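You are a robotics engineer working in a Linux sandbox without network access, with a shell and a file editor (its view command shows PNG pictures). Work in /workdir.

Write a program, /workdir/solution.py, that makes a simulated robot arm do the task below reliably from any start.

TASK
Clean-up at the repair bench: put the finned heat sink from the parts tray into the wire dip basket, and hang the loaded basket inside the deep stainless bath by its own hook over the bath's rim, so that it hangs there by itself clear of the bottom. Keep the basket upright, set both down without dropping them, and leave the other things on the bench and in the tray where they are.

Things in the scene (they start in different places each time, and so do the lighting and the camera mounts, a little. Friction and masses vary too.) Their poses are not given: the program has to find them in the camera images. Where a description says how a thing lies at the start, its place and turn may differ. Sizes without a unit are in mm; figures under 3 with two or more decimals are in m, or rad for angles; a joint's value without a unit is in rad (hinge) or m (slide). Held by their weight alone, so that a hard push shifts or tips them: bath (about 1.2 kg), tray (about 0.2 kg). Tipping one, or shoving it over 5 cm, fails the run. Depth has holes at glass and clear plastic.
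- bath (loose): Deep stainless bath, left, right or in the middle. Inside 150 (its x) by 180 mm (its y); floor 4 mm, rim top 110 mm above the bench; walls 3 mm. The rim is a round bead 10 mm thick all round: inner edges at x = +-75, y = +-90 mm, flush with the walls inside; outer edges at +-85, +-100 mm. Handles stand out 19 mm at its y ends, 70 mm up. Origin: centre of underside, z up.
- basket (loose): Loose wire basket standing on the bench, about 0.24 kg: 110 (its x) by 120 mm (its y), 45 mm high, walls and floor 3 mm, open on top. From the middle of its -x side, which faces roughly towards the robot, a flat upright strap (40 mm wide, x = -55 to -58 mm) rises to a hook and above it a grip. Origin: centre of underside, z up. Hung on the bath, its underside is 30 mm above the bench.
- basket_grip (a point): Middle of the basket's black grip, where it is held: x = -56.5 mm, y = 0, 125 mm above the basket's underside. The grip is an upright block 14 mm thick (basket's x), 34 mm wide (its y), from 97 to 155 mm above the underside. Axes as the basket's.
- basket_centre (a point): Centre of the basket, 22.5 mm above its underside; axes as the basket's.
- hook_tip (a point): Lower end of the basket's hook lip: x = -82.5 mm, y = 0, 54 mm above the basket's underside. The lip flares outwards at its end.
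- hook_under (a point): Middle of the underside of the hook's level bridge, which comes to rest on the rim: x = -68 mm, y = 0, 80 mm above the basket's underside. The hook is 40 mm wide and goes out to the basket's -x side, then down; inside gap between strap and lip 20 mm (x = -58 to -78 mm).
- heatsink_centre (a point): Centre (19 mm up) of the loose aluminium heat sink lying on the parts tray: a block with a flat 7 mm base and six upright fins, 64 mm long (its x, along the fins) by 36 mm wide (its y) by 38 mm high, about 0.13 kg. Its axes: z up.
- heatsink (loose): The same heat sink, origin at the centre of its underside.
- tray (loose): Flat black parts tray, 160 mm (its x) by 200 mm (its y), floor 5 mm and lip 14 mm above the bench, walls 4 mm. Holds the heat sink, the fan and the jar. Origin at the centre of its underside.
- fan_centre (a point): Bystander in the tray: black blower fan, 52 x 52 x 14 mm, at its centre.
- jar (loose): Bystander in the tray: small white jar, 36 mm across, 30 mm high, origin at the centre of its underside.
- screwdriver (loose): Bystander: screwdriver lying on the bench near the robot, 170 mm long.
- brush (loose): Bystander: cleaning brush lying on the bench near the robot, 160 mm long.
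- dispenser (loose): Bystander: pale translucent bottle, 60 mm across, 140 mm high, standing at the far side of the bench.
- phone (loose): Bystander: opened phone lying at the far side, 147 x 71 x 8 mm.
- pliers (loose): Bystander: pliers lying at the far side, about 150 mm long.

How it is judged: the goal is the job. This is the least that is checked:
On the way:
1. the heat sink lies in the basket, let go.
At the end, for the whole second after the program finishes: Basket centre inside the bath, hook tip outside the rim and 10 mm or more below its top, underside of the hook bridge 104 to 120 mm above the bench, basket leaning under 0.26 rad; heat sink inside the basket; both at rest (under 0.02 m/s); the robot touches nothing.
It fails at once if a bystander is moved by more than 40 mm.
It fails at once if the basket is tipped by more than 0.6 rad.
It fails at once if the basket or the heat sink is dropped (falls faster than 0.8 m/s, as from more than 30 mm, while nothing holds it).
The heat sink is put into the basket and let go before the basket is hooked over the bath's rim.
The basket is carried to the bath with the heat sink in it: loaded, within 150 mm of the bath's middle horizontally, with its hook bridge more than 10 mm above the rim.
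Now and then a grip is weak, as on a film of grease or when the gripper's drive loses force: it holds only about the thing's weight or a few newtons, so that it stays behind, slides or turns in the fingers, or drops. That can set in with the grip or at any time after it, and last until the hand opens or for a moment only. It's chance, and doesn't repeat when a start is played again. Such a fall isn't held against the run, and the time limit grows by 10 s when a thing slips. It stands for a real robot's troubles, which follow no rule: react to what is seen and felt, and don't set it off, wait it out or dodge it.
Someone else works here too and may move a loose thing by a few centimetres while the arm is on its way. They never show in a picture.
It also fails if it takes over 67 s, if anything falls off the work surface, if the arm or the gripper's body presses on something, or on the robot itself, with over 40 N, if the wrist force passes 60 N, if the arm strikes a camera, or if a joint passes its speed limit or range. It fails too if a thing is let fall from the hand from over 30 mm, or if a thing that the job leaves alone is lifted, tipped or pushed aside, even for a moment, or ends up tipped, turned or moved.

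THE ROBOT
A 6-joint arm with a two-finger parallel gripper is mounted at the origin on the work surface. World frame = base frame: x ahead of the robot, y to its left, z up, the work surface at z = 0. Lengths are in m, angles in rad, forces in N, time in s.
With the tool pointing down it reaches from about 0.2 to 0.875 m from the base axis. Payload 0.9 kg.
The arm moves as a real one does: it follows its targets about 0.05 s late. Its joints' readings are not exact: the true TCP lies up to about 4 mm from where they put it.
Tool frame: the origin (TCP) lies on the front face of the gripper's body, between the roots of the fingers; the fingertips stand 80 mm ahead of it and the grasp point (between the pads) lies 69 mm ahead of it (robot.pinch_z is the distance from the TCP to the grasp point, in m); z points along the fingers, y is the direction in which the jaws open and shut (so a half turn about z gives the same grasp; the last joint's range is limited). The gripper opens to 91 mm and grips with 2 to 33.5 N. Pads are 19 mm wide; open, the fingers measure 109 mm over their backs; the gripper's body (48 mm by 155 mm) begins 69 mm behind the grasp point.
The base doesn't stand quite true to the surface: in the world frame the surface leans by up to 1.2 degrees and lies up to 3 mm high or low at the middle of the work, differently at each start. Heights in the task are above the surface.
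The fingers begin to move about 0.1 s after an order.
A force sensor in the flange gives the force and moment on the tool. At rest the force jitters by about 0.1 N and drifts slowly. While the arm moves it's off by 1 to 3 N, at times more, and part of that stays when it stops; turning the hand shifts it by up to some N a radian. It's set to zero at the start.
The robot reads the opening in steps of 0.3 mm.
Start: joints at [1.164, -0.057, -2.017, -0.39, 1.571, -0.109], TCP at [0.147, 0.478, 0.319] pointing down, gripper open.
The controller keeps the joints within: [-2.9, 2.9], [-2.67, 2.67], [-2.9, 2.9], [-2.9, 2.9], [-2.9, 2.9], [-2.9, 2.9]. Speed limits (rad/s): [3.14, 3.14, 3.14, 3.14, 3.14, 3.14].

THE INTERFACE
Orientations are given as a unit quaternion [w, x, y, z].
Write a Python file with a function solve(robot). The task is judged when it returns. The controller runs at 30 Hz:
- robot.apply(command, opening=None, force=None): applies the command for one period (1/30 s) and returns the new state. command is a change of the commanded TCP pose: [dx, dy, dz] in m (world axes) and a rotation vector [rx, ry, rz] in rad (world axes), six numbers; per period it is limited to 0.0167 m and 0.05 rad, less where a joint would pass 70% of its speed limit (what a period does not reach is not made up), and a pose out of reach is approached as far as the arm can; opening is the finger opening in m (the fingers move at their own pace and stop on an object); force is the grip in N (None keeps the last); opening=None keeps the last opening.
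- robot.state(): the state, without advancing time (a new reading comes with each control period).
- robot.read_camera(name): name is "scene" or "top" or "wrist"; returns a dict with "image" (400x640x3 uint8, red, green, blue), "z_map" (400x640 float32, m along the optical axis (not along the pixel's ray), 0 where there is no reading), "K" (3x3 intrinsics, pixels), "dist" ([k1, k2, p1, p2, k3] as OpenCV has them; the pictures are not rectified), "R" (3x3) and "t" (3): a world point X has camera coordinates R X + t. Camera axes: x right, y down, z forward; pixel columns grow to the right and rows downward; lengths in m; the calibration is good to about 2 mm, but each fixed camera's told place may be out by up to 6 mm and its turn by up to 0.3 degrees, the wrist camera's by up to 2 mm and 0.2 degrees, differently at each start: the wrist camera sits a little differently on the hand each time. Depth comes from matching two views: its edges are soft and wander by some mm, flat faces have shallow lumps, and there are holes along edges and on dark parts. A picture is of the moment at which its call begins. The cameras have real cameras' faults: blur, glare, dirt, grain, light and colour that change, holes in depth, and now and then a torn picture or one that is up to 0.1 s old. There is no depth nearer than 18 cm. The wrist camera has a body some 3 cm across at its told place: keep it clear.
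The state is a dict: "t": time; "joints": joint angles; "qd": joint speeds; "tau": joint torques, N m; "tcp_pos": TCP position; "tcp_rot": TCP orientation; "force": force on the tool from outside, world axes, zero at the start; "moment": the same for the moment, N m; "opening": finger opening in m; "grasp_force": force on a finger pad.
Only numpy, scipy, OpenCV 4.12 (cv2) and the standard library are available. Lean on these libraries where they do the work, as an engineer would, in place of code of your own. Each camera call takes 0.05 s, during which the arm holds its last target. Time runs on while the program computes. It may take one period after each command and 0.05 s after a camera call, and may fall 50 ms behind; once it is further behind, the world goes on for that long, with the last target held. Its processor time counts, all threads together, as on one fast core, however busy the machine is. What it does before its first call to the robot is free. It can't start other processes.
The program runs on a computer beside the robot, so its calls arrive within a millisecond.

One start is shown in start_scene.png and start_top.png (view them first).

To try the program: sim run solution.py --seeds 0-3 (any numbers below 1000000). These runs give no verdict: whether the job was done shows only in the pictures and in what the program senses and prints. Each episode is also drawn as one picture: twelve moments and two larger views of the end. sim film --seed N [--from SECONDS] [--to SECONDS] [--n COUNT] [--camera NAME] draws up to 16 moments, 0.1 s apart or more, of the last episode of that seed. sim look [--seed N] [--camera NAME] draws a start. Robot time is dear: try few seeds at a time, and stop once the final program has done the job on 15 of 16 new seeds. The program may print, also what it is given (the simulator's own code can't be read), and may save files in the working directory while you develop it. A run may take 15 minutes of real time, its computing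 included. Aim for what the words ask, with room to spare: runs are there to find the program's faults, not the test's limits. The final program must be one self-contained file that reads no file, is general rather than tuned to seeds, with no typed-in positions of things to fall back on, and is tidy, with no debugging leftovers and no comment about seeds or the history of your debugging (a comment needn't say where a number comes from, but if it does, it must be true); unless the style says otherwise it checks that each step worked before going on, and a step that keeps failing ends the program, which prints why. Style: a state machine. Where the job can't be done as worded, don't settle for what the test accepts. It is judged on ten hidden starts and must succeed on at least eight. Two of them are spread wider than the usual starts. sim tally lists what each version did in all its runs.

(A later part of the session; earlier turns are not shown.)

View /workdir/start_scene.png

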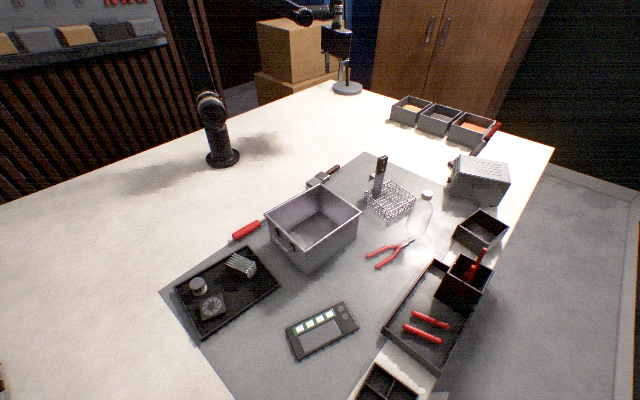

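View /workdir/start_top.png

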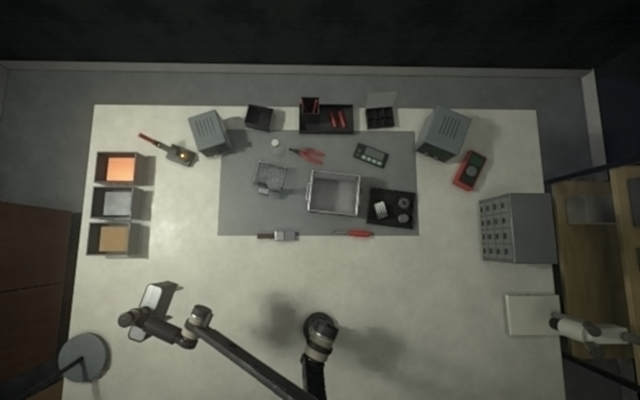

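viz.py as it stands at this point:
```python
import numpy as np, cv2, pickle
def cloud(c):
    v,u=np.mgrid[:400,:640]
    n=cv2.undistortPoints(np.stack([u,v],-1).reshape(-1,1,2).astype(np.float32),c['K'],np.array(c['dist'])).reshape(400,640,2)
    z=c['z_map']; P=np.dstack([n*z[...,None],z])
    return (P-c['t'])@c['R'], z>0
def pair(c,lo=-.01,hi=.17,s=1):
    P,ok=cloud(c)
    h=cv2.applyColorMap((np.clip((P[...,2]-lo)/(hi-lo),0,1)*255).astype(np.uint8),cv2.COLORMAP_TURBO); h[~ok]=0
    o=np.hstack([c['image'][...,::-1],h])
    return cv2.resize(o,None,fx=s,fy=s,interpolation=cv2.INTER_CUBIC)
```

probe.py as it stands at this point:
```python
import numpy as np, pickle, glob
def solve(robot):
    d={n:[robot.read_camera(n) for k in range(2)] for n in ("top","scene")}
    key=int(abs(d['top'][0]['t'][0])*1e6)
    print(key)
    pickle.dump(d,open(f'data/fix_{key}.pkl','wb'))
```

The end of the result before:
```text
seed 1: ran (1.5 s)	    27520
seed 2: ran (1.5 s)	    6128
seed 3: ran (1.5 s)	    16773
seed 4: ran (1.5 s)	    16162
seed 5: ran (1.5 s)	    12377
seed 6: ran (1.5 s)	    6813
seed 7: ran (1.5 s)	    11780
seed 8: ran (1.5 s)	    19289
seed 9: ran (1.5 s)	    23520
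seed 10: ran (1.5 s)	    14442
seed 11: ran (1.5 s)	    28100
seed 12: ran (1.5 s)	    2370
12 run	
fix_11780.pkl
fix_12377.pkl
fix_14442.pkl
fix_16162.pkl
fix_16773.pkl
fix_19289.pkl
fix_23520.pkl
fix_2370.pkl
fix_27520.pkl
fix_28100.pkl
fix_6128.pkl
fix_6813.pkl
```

```bash
cd /workdir; i=1; for k in 27520 6128 16773 16162 12377 6813 11780 19289 23520 14442 28100 2370; do mv data/fix_$k.pkl data/fix$i.pkl; i=$((i+1)); done
cat > t1.py <<'E'
from viz import *
def plane(P):
    m=(P[:,0]>.2)&(P[:,0]<.8)&(abs(P[:,1])<.5)&(abs(P[:,2])<.04)
    Q=P[m][::7];A=np.c_[Q[:,:2],np.ones(len(Q))];k=np.ones(len(Q),bool)
    for t in (.02,.01,.006,.005,.004):
        c=np.linalg.lstsq(A[k],Q[k,2],rcond=None)[0]; k=abs(A@c-Q[:,2])<t
    return c
def hm(c,r):
    P,ok=cloud(c);P=P[ok];pl=plane(P);h=P[:,2]-P[:,:2]@pl[:2]-pl[2]
    print(pl.round(4),end=' ')
    H=np.full((int(.6/r),int(1.1/r)),-1.)
    i=((.85-P[:,0])/r).astype(int);j=((.55-P[:,1])/r).astype(int)
    m=(i>=0)&(i<H.shape[0])&(j>=0)&(j<H.shape[1])
    np.maximum.at(H,(i[m],j[m]),h[m])
    o=cv2.applyColorMap((np.clip((H+.01)/.17,0,1)*255).astype(np.uint8),cv2.COLORMAP_TURBO);o[H<-.5]=0
    return cv2.resize(o,(825,450),interpolation=cv2.INTER_NEAREST)
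R=[]
for s in (2,6,9,11):
    d=pickle.load(open(f'data/fix{s}.pkl','rb'))
    R.append(np.hstack([hm(d['top'][0],.005),hm(d['scene'][0],.004)]));print()
    a,b=d['top'];m=(a['z_map']>0)&(b['z_map']>0);print(np.median(abs(a['z_map']-b['z_map'])[m]))
cv2.imwrite('a.png',np.vstack(R))
E
python3 t1.py
```

View /workdir/a.png

```text
[ 0.0107  0.0137 -0.0014] [ 0.0057  0.0189 -0.0037] 
0.0062764883
[-0.0088 -0.0025  0.0121] [-0.0095  0.0028  0.0093] 
0.00523448
[-0.0091 -0.0084  0.0025] [-0.0103 -0.0025  0.0056] 
0.0065580606
[ 0.005  -0.0062 -0.0026] [ 0.006  -0.007  -0.0047] 
0.006626427
```

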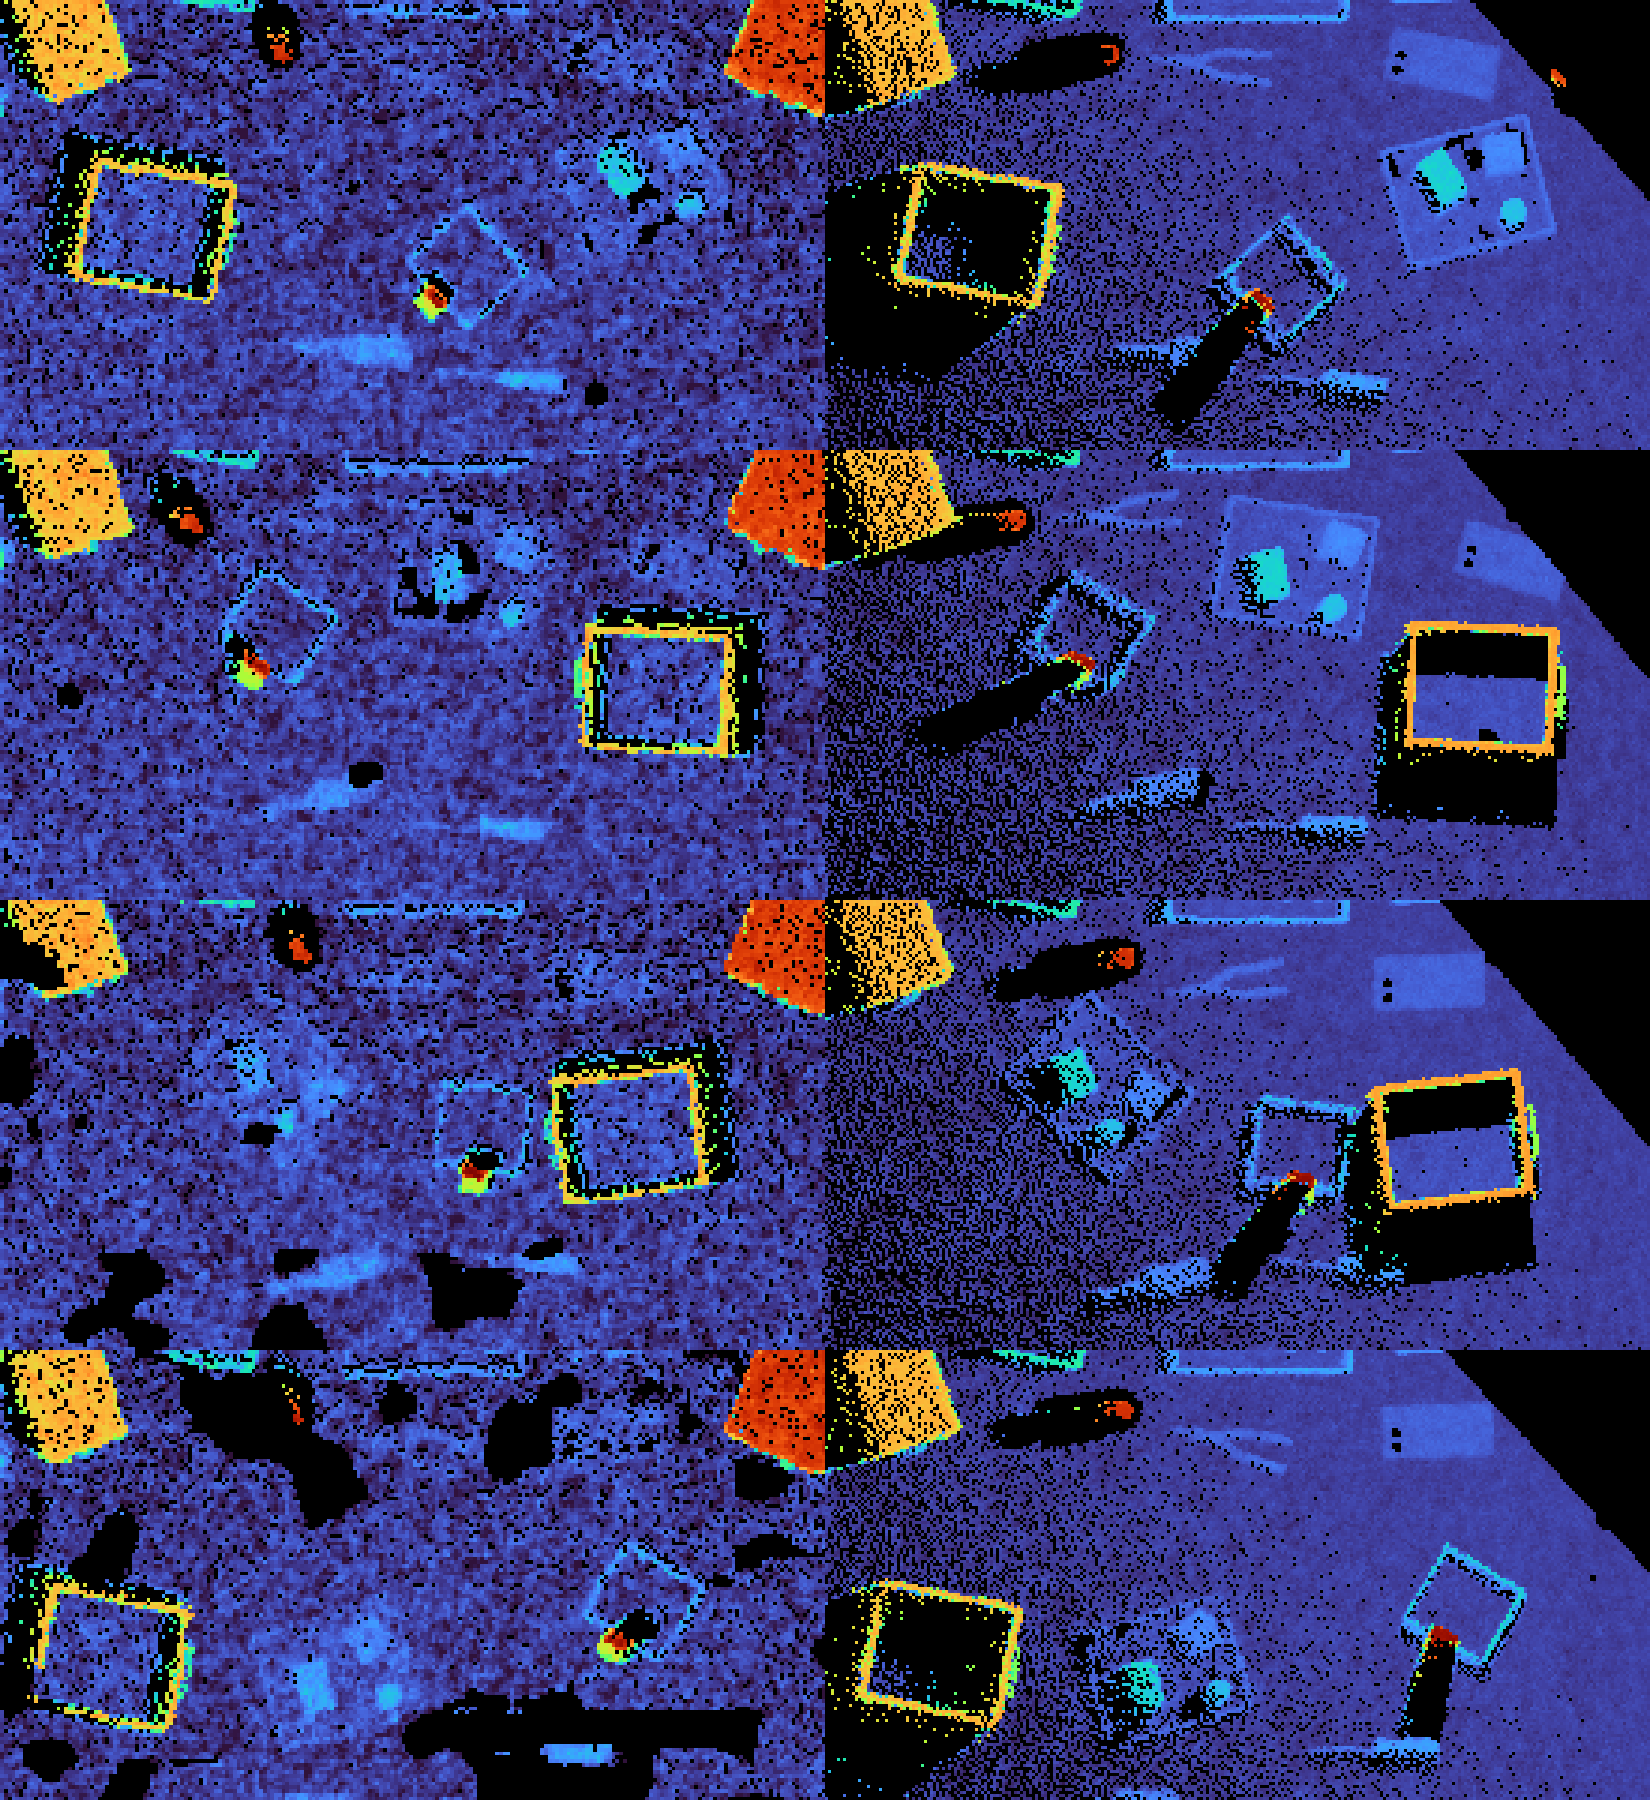

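```bash
cd /workdir; cat > probe.py <<'E'
import numpy as np, pickle
from scipy.spatial.transform import Rotation as Rot
T={6128:(2,[(.54,.34),(.495,-.075),(.62,-.275)]),23520:(9,[(.53,-.29),(.535,-.09),(.62,.22)]),28100:(11,[(.44,.39),(.52,-.30),(.40,.13)])}
def solve(robot):
    seed,pts=T[int(abs(robot.read_camera('top')['t'][0])*1e6)]
    s=robot.state(); p=s['tcp_pos'].copy(); R=Rot.from_quat(s['tcp_rot'],scalar_first=True)
    log=[];views=[]
    def go(q,yaw,v=.35):
        nonlocal p,R
        q=np.array(q);G=Rot.from_euler('z',yaw)*Rot.from_euler('x',np.pi)
        d=q-p;w=(G*R.inv()).as_rotvec()
        n=int(30*max(1.57*np.linalg.norm(d)/v,1.57*np.linalg.norm(w)/1.3,.5))
        for e in np.diff((1-np.cos(np.linspace(0,np.pi,n+1)))/2): log.append(robot.apply(np.r_[d*e,w*e]))
        for k in range(8): log.append(robot.apply(np.zeros(6)))
        p=q;R=G
        print(round(log[-1]['t'],2),(log[-1]['tcp_pos']-q).round(4),log[-1]['joints'].round(2),log[-1]['force'].round(2))
        views.append(robot.read_camera('wrist'))
    go((.42,0,.48),0)
    for (x,y),z in zip(pts,(.30,.30,.2)):
        go((x-.05,y,.3),0)
        go((x-.03,y,z-.04),0 if z<.3 else 1.2)
        go((x-.05,y,.3),0) if z>.25 else None
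    pickle.dump((views,log),open(f'data/w{seed}.pkl','wb'))
E
sim run probe.py --seeds 2,9,11; python3 -c "
from viz import *
for s in (2,9,11):
  v,l=pickle.load(open(f'data/w{s}.pkl','rb'))
  cv2.imwrite(f'w{s}.png',np.vstack([pair(v[k]) for k in (0,1,4,5,8)]))
"
```

```text
seed 2: ran (17.77 s)
  peaks (forces smoothed over 0.04 s; joint_speed as a share of its limit): {'wrist_N': 1.45, 'joint_speed': 0.43}; upsets: ['basket was moved 19 mm at 11.5 s']
  printed:
    2.88 [0.0002 0.0016 0.0014] [-0.13 -0.34 -1.82  0.08  1.57 -0.13] [-2.59 -1.08 -0.35]
    4.93 [-0.0002  0.0007  0.0013] [ 0.52  0.2  -1.79 -0.42  1.57  0.52] [-2.04 -1.7   0.02]
    6.68 [0.0005 0.0002 0.0021] [ 0.5   0.28 -1.8  -0.51  1.57 -0.7 ] [-0.41 -0.22 -0.06]
    8.43 [ 0.0003 -0.0003  0.0006] [ 0.52  0.2  -1.79 -0.42  1.57  0.52] [-1.83 -1.62 -0.42]
    10.62 [0.0001 0.0012 0.0013] [-0.29 -0.17 -2.16 -0.43  1.57 -0.29] [-2.2  -1.64 -0.22]
    12.37 [0.0005 0.0003 0.0018] [-0.28 -0.06 -2.18 -0.55  1.58 -1.48] [-0.05 -0.24  0.17]
    14.12 [0.0001 0.0003 0.0008] [-0.29 -0.17 -2.16 -0.43  1.57 -0.29] [-2.07 -1.07 -0.73]
    15.47 [0.0007 0.0008 0.0019] [-0.54  0.28 -1.69 -0.4   1.58 -0.54] [-2.39 -1.12  0.49]
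    16.42 [0.0006 0.0003 0.0011] [-0.52  0.51 -1.78 -0.72  1.57 -0.52] [-1.93 -1.35  0.32]
seed 9: ran (16.97 s)
  peaks (forces smoothed over 0.04 s; joint_speed as a share of its limit): {'wrist_N': 1.47, 'joint_speed': 0.42}; upsets: ['basket was moved 22 mm at 10.4 s']
  printed:
    2.88 [ 0.001  -0.0006  0.0014] [-0.13 -0.33 -1.82  0.08  1.57 -0.13] [-3.55 -2.01 -0.36]
    4.73 [ 0.0007 -0.0008  0.0013] [-0.64  0.11 -1.89 -0.44  1.57 -0.64] [-3.63 -3.08  0.04]
    6.48 [ 0.0013 -0.0004  0.0021] [-0.62  0.2  -1.9  -0.53  1.58 -1.82] [ 0.35 -0.9  -0.13]
    8.23 [0.0012 0.0002 0.0007] [-0.64  0.11 -1.89 -0.44  1.57 -0.64] [-3.6  -2.48 -0.99]
    9.42 [ 0.001  -0.0011  0.0021] [-0.29 -0.05 -2.06 -0.44  1.57 -0.29] [-3.67 -2.37 -0.74]
    11.17 [ 0.0009 -0.0008  0.0017] [-0.28  0.05 -2.07 -0.56  1.57 -1.48] [-0.85 -0.58  0.04]
    12.92 [0.001  0.0002 0.0007] [-0.29 -0.05 -2.06 -0.45  1.57 -0.29] [-3.4  -3.17 -0.27]
    14.67 [ 0.001  -0.0001  0.0017] [ 0.28  0.23 -1.75 -0.41  1.57  0.28] [-3.28 -3.32 -0.31]
    15.62 [ 0.0017 -0.001   0.0012] [ 0.27  0.47 -1.84 -0.74  1.57  0.27] [-3.2  -3.03 -0.23]
seed 11: ran (20.13 s)
  peaks (forces smoothed over 0.04 s; joint_speed as a share of its limit): {'wrist_N': 1.42, 'joint_speed': 0.43}
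  printed:
    2.88 [-0.0011  0.0002  0.0014] [-0.13 -0.34 -1.82  0.08  1.57 -0.13] [-2.31  2.06  0.21]
    5.1 [ 0.     -0.0006  0.0016] [ 0.69  0.09 -1.92 -0.44  1.56  0.69] [-2.91  1.6   0.26]
    6.85 [-0.0005  0.0004  0.002 ] [ 0.66  0.17 -1.94 -0.54  1.57 -0.54] [-0.21  0.26 -0.02]
    8.6 [-0.0009  0.0002  0.0007] [ 0.69  0.09 -1.92 -0.44  1.57  0.69] [-2.27  1.78 -0.54]
    12.02 [-0.001   0.0005  0.0015] [-0.67  0.1  -1.9  -0.44  1.58 -0.67] [-1.96  2.22  0.51]
    13.77 [-0.0009  0.0002  0.0019] [-0.65  0.19 -1.91 -0.53  1.58 -1.85] [-0.37 -0.33  0.11]
    15.52 [-0.0009  0.0009  0.0007] [-0.67  0.1  -1.9  -0.44  1.58 -0.67] [-2.51  2.16 -0.17]
    17.83 [-0.0011 -0.0003  0.0012] [ 0.21 -0.4  -2.33 -0.36  1.57  0.21] [-2.2   1.82  0.4 ]
    18.78 [-0.0001  0.      0.0018] [ 0.2  -0.04 -2.5  -0.9   1.57  0.2 ] [-2.15  2.26  0.76]
seed 2 drawn, picture: /workdir/pics/film_16_2.png
seed 9 drawn, picture: /workdir/pics/film_16_9.png
seed 11 drawn, picture: /workdir/pics/film_16_11.png
3 run
```

View /workdir/w2.png

View /workdir/w9.png

View /workdir/w11.png

View /workdir/pics/film_16_9.png

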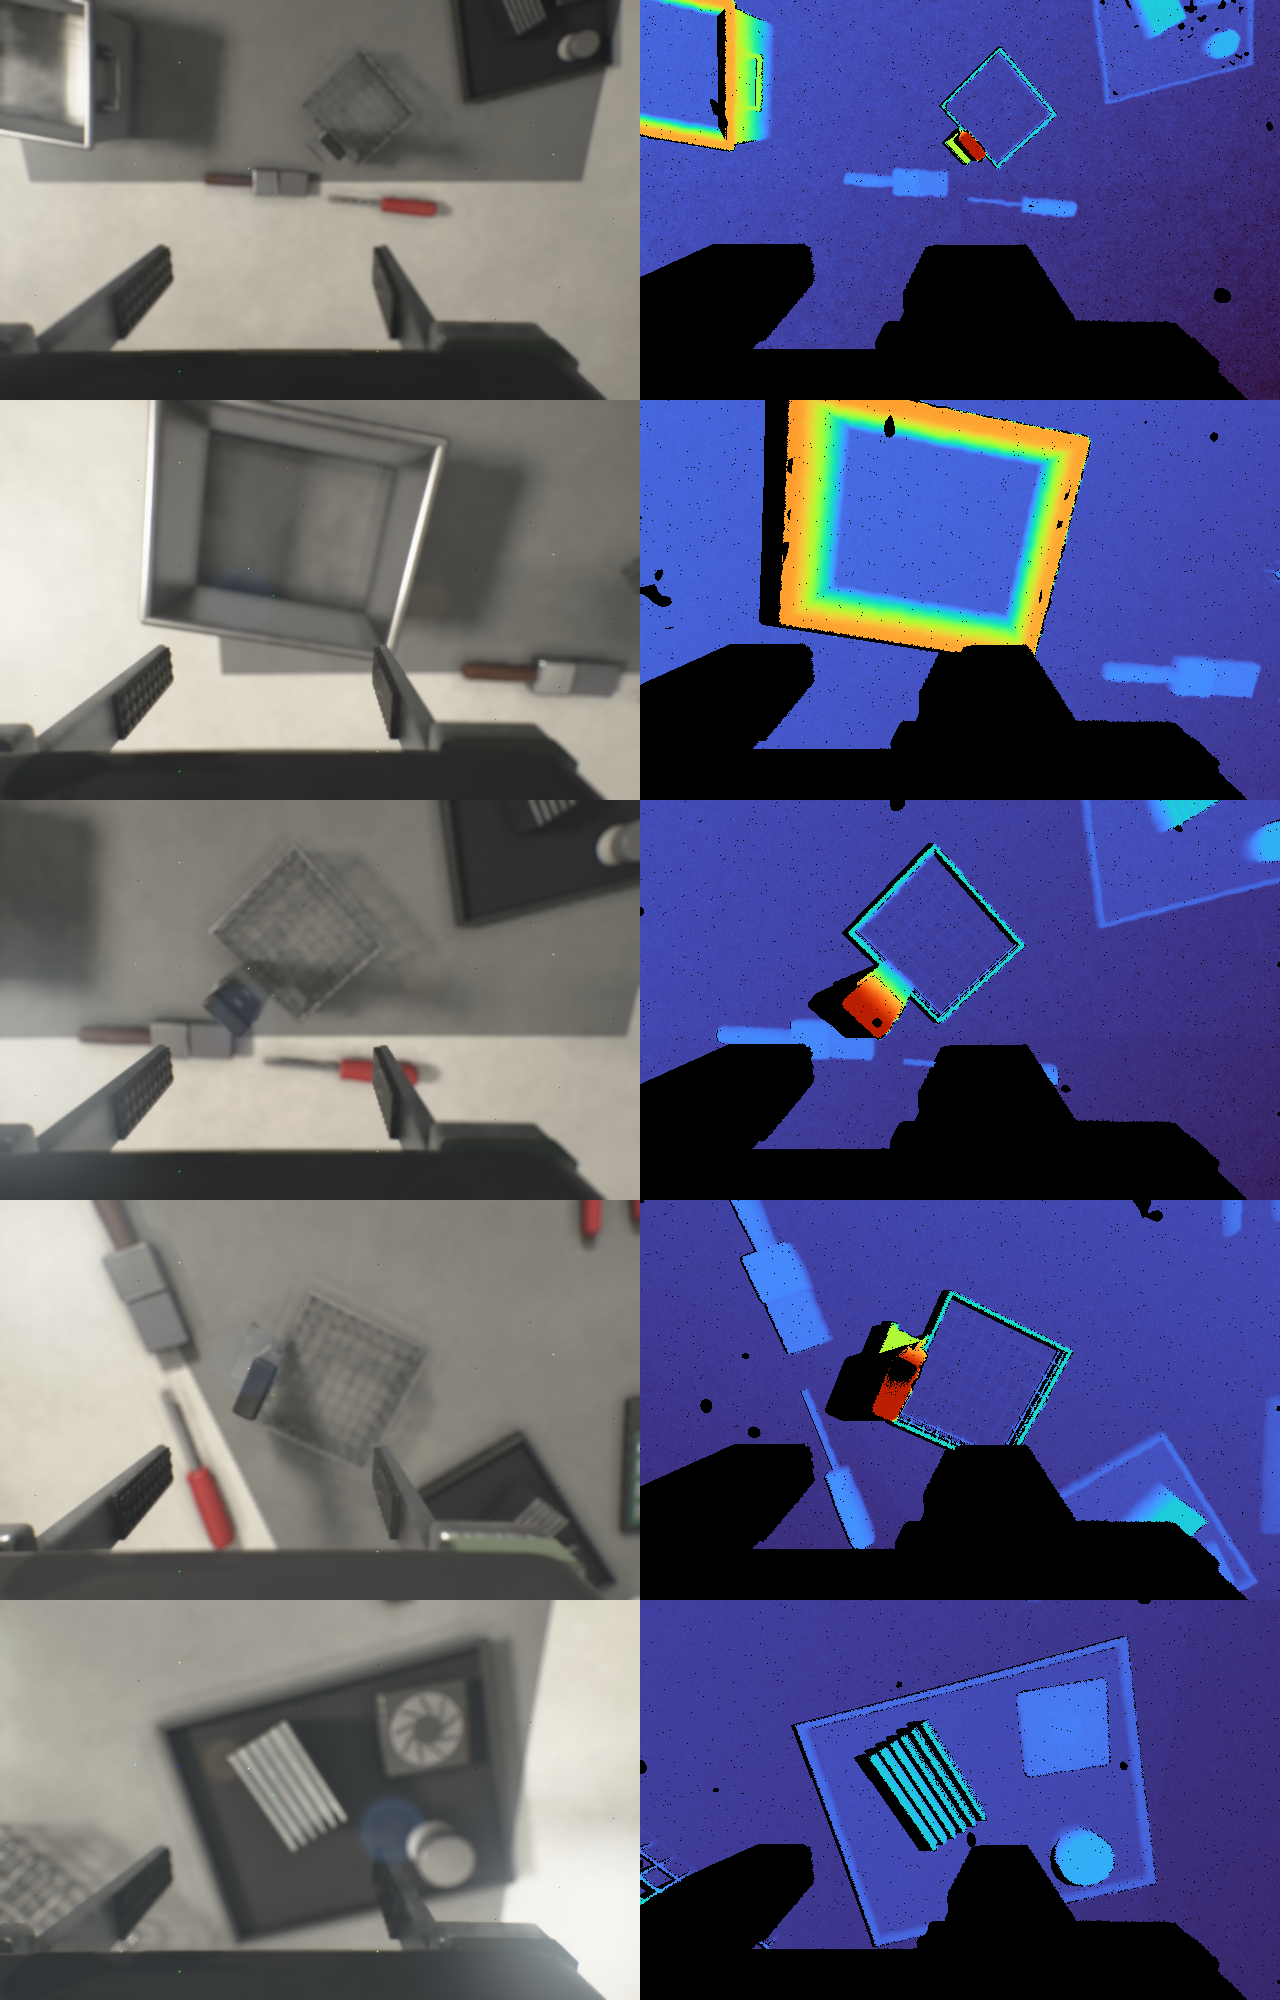

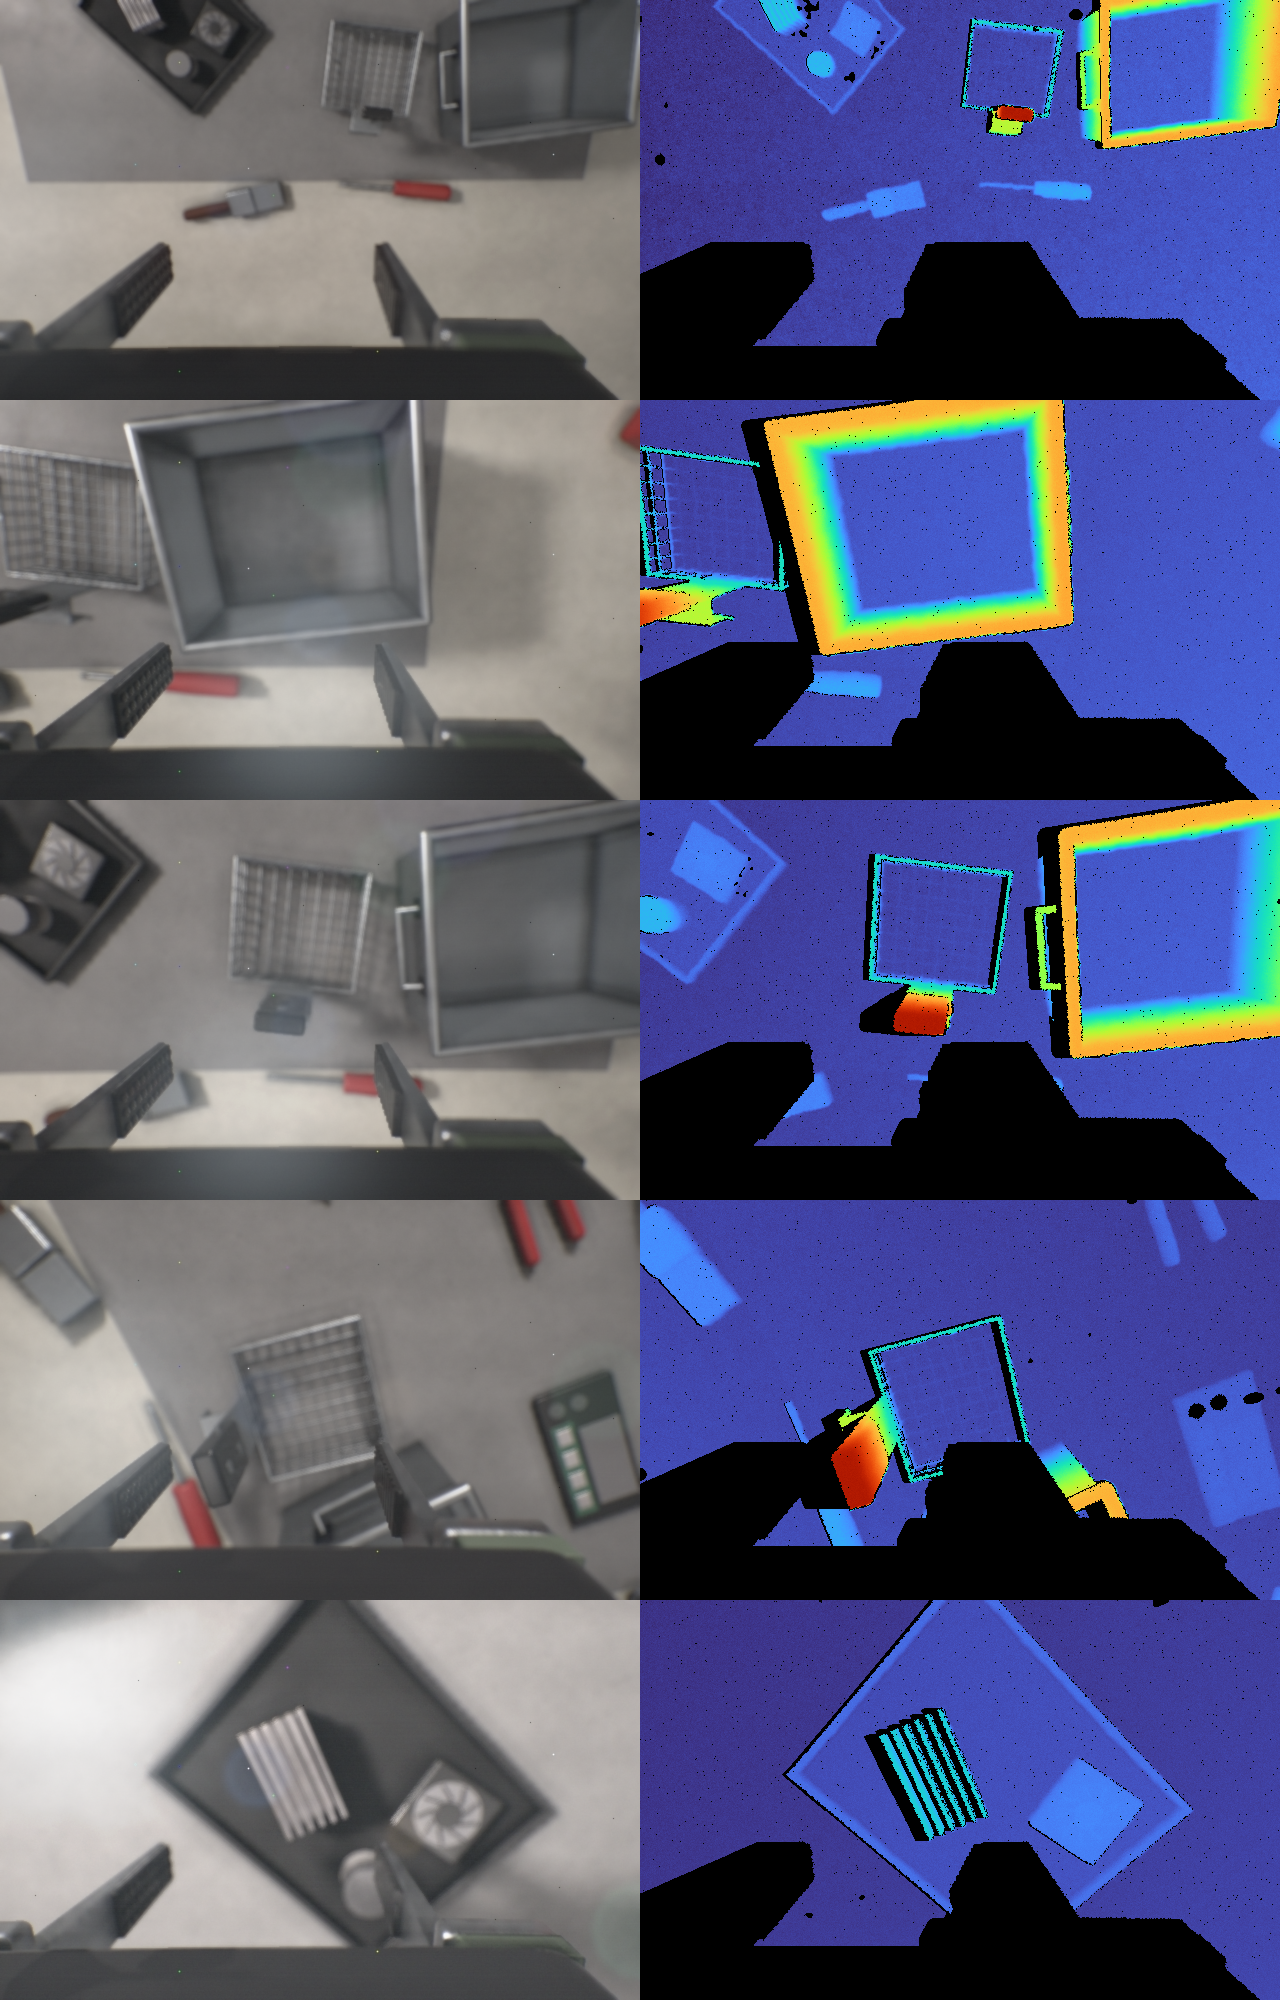

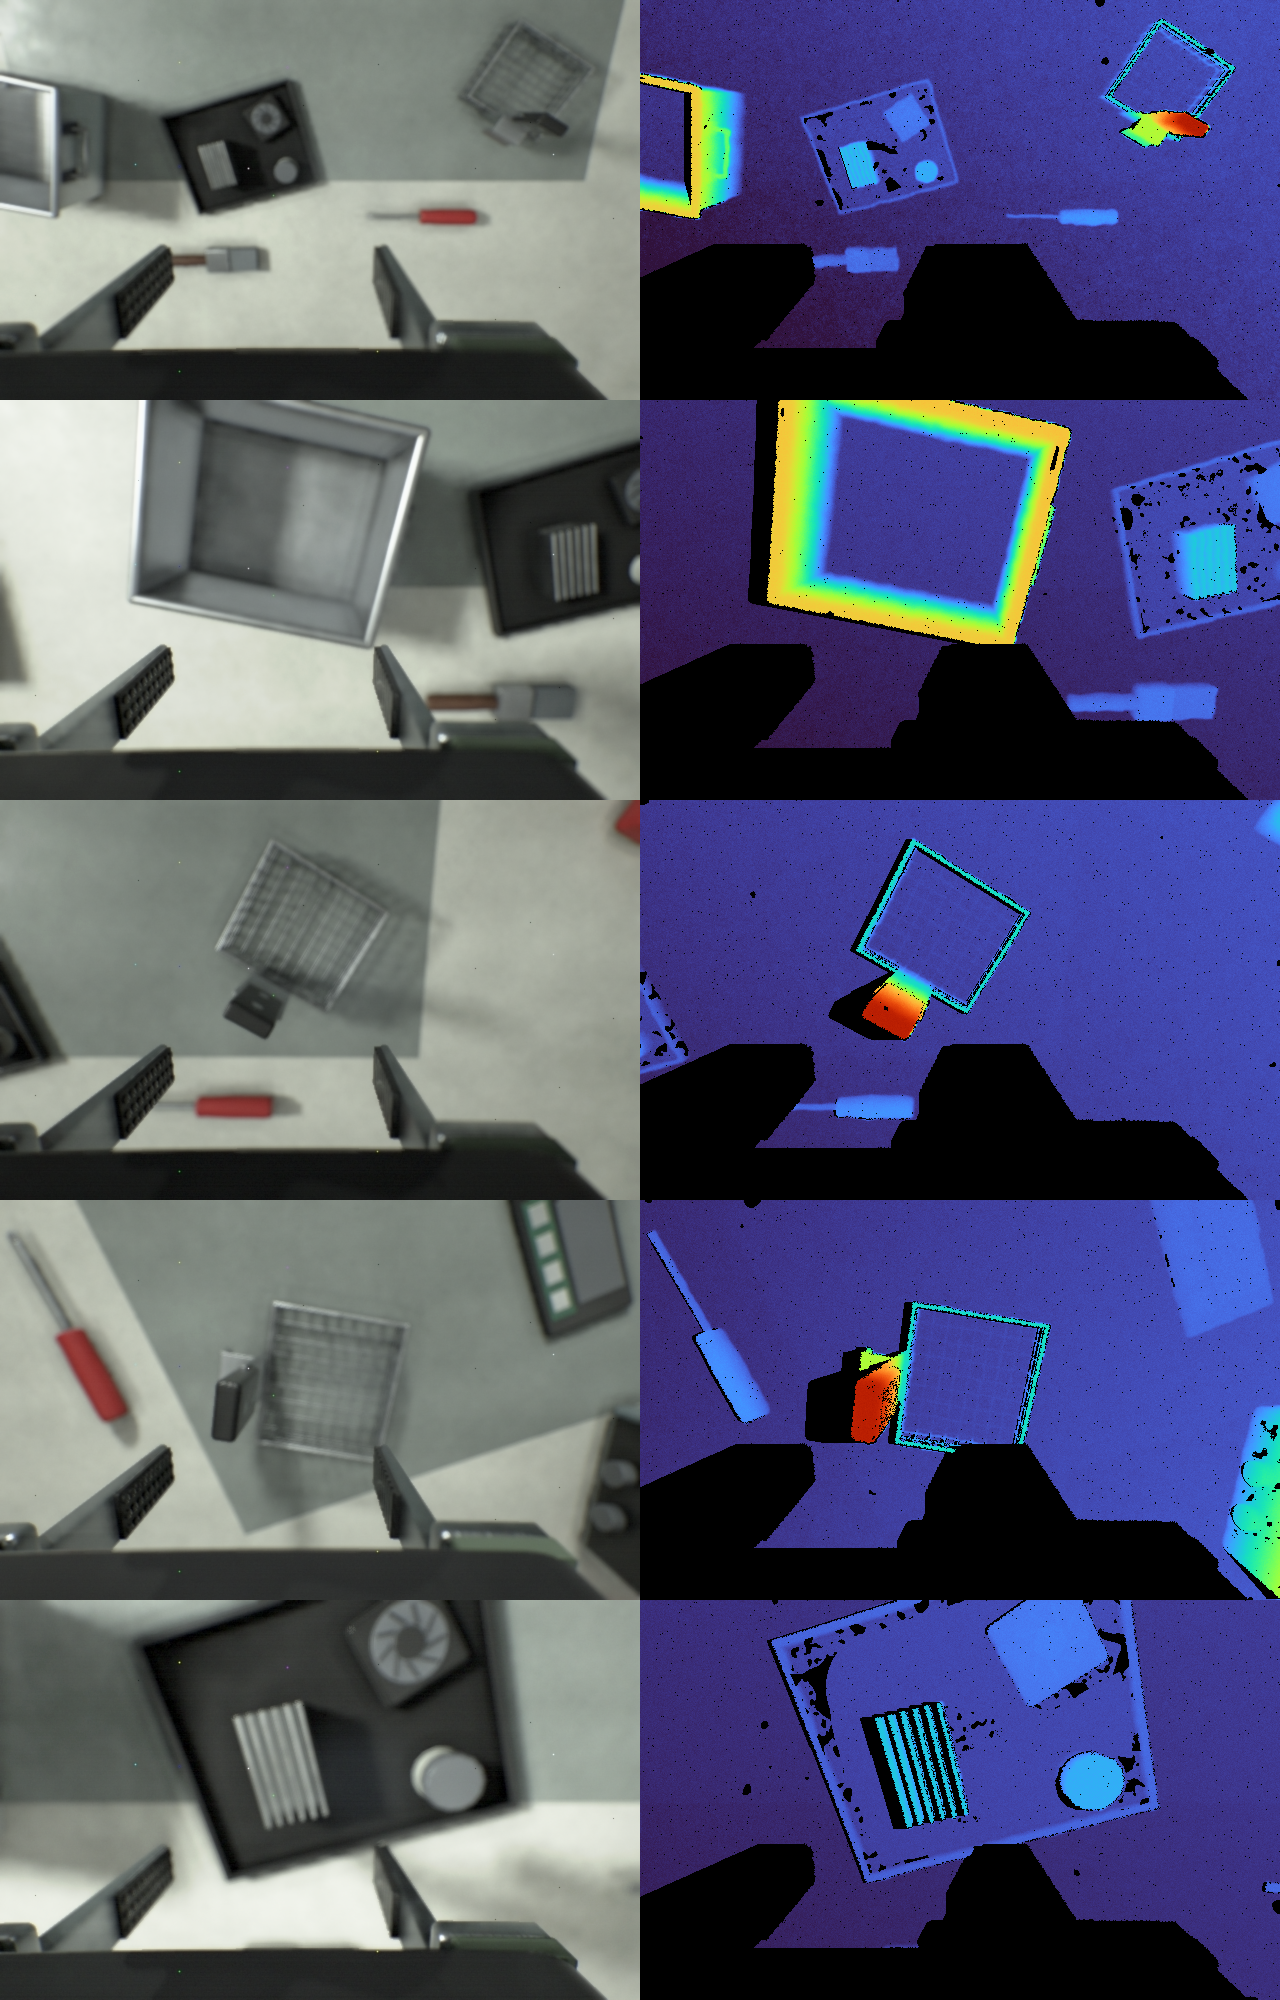

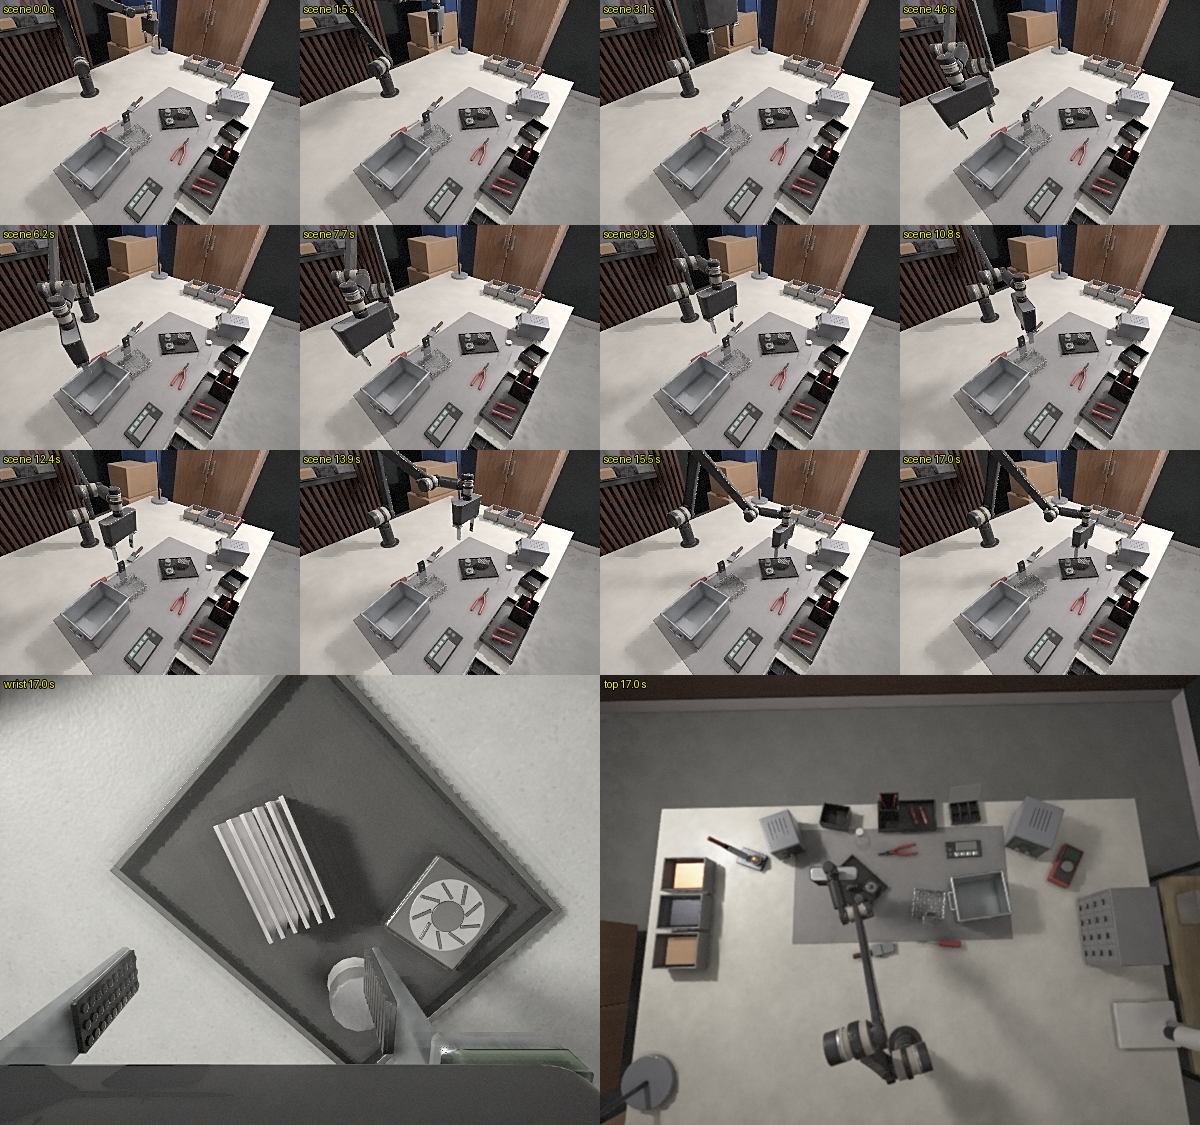

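```bash
cd /workdir; cat > t2.py <<'E'
from viz import *
from scipy.spatial.transform import Rotation as Rot
np.set_printoptions(suppress=True,linewidth=200)
def plane(c,ts):
    P,ok=cloud(c);P=P[ok]
    m=(P[:,0]>.2)&(P[:,0]<.8)&(abs(P[:,1])<.55)&(abs(P[:,2])<.04)
    Q=P[m][::7];A=np.c_[Q[:,0]-.5,Q[:,1],np.ones(len(Q))];k=np.ones(len(Q),bool)
    for t in ts:
        c=np.linalg.lstsq(A[k],Q[k,2],rcond=None)[0]; k=abs(A@c-Q[:,2])<t
    return (c*1000).round(1)
for s in (2,9,11):
    d=pickle.load(open(f'data/fix{s}.pkl','rb'));v,l=pickle.load(open(f'data/w{s}.pkl','rb'))
    print(s,'top',plane(d['top'][0],(.02,.01,.008,.008)),'scene',plane(d['scene'][0],(.02,.01,.005,.003,.003,.003)))
    print([plane(c,(.02,.01,.005,.003,.002,.002,.001,.001,.001)).tolist() for c in v])
c=v[-1];st=l[-1];R=Rot.from_quat(st['tcp_rot'],scalar_first=True).as_matrix()
print(R.T@(-c['R'].T@c['t']-st['tcp_pos']),c['R']@R)
for st in l[-110::2]: print(round(st['t'],2),st['tcp_pos'].round(4),st['force'].round(2),st['moment'].round(3))
E
python3 t2.py
```

```text
2 top [10.6 14.1  3.9] scene [ 4.7 19.7 -1. ]
[[10.3, 11.0, 2.8], [9.9, 13.7, 2.7], [10.7, 14.6, 2.0], [9.8, 13.5, 2.7], [9.9, 9.9, 2.1], [10.5, 11.3, 2.0], [9.9, 9.9, 2.1], [7.3, 10.0, 1.4], [7.8, 10.4, 1.1]]
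9 top [-9.8 -8.1 -2.1] scene [-10.8  -2.3   0.3]
[[-3.5, -9.8, 2.5], [-6.9, -10.3, 1.6], [-7.3, -7.4, 2.3], [-7.0, -10.3, 1.6], [-4.0, -10.8, 2.2], [-6.7, -7.4, 2.2], [-4.2, -10.8, 2.2], [-6.4, -8.1, 2.4], [-6.7, -7.6, 2.4]]
11 top [ 6.5 -6.  -0.1] scene [ 5.8 -6.9 -1.7]
[[13.8, -11.0, -0.9], [24.8, -3.1, 1.5], [15.7, -6.1, -0.3], [25.8, -3.6, 1.8], [11.6, -12.3, -2.4], [14.9, -10.7, -1.9], [11.4, -12.3, -2.4], [15.0, -9.6, -0.2], [15.6, -9.4, -0.1]]
[ 0.06860528  0.01940101 -0.06973583] [[ 0.00117721  0.9999993  -0.0001431 ]
 [-0.96688871  0.00110171 -0.25519603]
 [-0.25519569  0.00043878  0.96688932]]
15.05 [ 0.4706 -0.2983  0.2957] [-2.03  1.66  0.35] [-0.016 -0.006  0.023]
15.12 [ 0.4699 -0.2983  0.297 ] [-1.7   1.73  0.22] [-0.02   0.002  0.014]
15.18 [ 0.4695 -0.2983  0.298 ] [-1.99  1.92 -0.15] [-0.018 -0.006  0.024]
15.25 [ 0.4692 -0.2983  0.2986] [-1.99  2.19 -0.57] [-0.016 -0.004  0.017]
15.32 [ 0.4691 -0.2985  0.2993] [-1.65  1.87  0.24] [-0.017 -0.009  0.017]
15.38 [ 0.4691 -0.2987  0.2998] [-2.21  2.15 -0.18] [-0.021 -0.011  0.027]
15.45 [ 0.4691 -0.299   0.3003] [-2.16  1.58 -0.06] [-0.019 -0.007  0.022]
15.52 [ 0.4691 -0.2991  0.3007] [-2.51  2.16 -0.17] [-0.013 -0.004  0.027]
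15.63 [ 0.469  -0.2992  0.3012] [-1.25  2.3  -0.4 ] [-0.024 -0.009  0.022]
15.7 [ 0.4686 -0.2983  0.3024] [-1.72  1.27  0.59] [-0.058 -0.016  0.024]
15.77 [ 0.4673 -0.2944  0.3026] [-1.96  0.21  0.54] [-0.049 -0.01   0.017]
15.83 [ 0.4654 -0.2879  0.3024] [-2.13  0.56  0.73] [-0.043 -0.016  0.017]
15.9 [ 0.4629 -0.2789  0.3022] [-2.59  0.6  -0.33] [-0.034 -0.015  0.024]
15.97 [ 0.4599 -0.2679  0.302 ] [-1.23  0.48 -0.22] [-0.039 -0.015  0.023]
16.03 [ 0.4563 -0.2549  0.302 ] [-0.68  2.46  0.76] [-0.037 -0.02   0.028]
16.1 [ 0.4523 -0.2402  0.302 ] [-1.47  2.4  -0.65] [-0.035 -0.009  0.023]
16.17 [ 0.4478 -0.2238  0.3022] [-1.34  1.36  0.2 ] [-0.031 -0.004  0.021]
16.23 [ 0.443  -0.2059  0.3024] [-1.31  0.11 -0.7 ] [-0.032 -0.005  0.02 ]
16.3 [ 0.4376 -0.1866  0.3024] [-2.15 -0.27  1.15] [-0.026 -0.005  0.026]
16.37 [ 0.432  -0.1662  0.3024] [-0.84  1.53  0.24] [-0.024 -0.001  0.017]
16.43 [ 0.4261 -0.145   0.3025] [-3.68  1.91  1.37] [-0.021 -0.01   0.019]
16.5 [ 0.42   -0.123   0.3025] [-2.9   0.98  0.63] [-0.016 -0.009  0.024]
16.57 [ 0.4137 -0.1007  0.3025] [-1.57  0.86  0.38] [-0.017 -0.003  0.03 ]
16.63 [ 0.4075 -0.0782  0.3025] [-2.26  3.07  0.27] [-0.016  0.007  0.024]
16.7 [ 0.4012 -0.0557  0.3025] [-2.89  2.21  1.45] [-0.014 -0.006  0.023]
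16.77 [ 0.395  -0.0336  0.3026] [-2.47  2.12  0.67] [-0.008 -0.007  0.023]
16.83 [ 0.389  -0.0118  0.3026] [-2.26  1.66  1.02] [-0.01   0.     0.025]
16.9 [0.3832 0.0096 0.3026] [-1.29  2.35  0.78] [-0.001 -0.     0.015]
16.97 [0.3777 0.0303 0.3026] [-2.5   2.34  0.19] [0.002 0.004 0.026]
17.03 [0.3724 0.0487 0.3026] [-2.45  0.72 -1.28] [-0.014  0.005  0.018]
17.1 [0.3675 0.0658 0.3026] [-2.69  0.98  0.06] [ 0.009 -0.005  0.022]
17.17 [0.3631 0.0812 0.3026] [-1.48  0.61  0.49] [ 0.01  -0.002  0.021]
17.23 [0.3592 0.0949 0.3025] [-2.58  1.42  0.02] [0.017 0.004 0.021]
17.3 [0.3559 0.1066 0.3025] [-2.24  1.65  0.1 ] [0.018 0.    0.019]
17.37 [0.3528 0.1161 0.3025] [-2.76  2.38  0.61] [ 0.02  -0.001  0.019]
17.43 [0.3504 0.1235 0.3023] [-2.71  2.26  0.04] [0.026 0.015 0.024]
17.5 [0.3488 0.1283 0.3018] [-2.    1.66  0.38] [0.022 0.001 0.019]
17.57 [0.348  0.1308 0.3014] [-1.49  2.18  0.49] [0.018 0.003 0.024]
17.63 [0.3479 0.1312 0.3011] [-1.31  1.43  0.21] [-0.002 -0.002  0.019]
17.7 [0.3482 0.1308 0.3011] [-1.64  1.26  0.21] [-0.006 -0.007  0.022]
17.77 [0.3486 0.1302 0.3012] [-1.96  1.99  0.49] [-0.005 -0.009  0.028]
17.83 [0.3489 0.1297 0.3012] [-2.2   1.82  0.4 ] [-0.009 -0.008  0.027]
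17.95 [0.3496 0.1296 0.3013] [-3.02  1.9   0.8 ] [-0.033  0.028  0.031]
18.02 [0.3515 0.1302 0.2975] [-2.29  1.21  1.57] [-0.022 -0.002  0.029]
18.08 [0.3534 0.1309 0.2852] [-3.05  1.55  2.07] [-0.028 -0.004  0.028]
18.15 [0.3558 0.1318 0.2668] [-3.72  0.99  1.21] [0.047 0.004 0.026]
18.22 [0.3589 0.1316 0.2446] [-2.97  3.2  -0.77] [-0.004 -0.009  0.03 ]
18.28 [0.3621 0.131  0.2212] [-3.04  0.87 -0.75] [-0.03  -0.019  0.021]
18.35 [0.365  0.1307 0.199 ] [-1.7   1.64 -0.2 ] [-0.009 -0.025  0.031]
18.42 [0.3675 0.1298 0.1805] [-2.37 -0.27 -1.26] [-0.119 -0.045  0.032]
18.48 [0.3689 0.1298 0.1677] [-1.55  1.98 -1.  ] [ 0.004 -0.039  0.026]
18.55 [0.3695 0.1296 0.162 ] [-1.83  1.71 -0.82] [-0.02  -0.02   0.033]
18.62 [0.3699 0.1298 0.1618] [-2.31  2.05  0.72] [-0.014 -0.019  0.031]
18.68 [0.37   0.1299 0.1619] [-2.02  1.88  0.29] [-0.016 -0.017  0.027]
18.75 [0.37   0.13   0.1618] [-2.1   2.08  0.77] [-0.012 -0.019  0.031]
```

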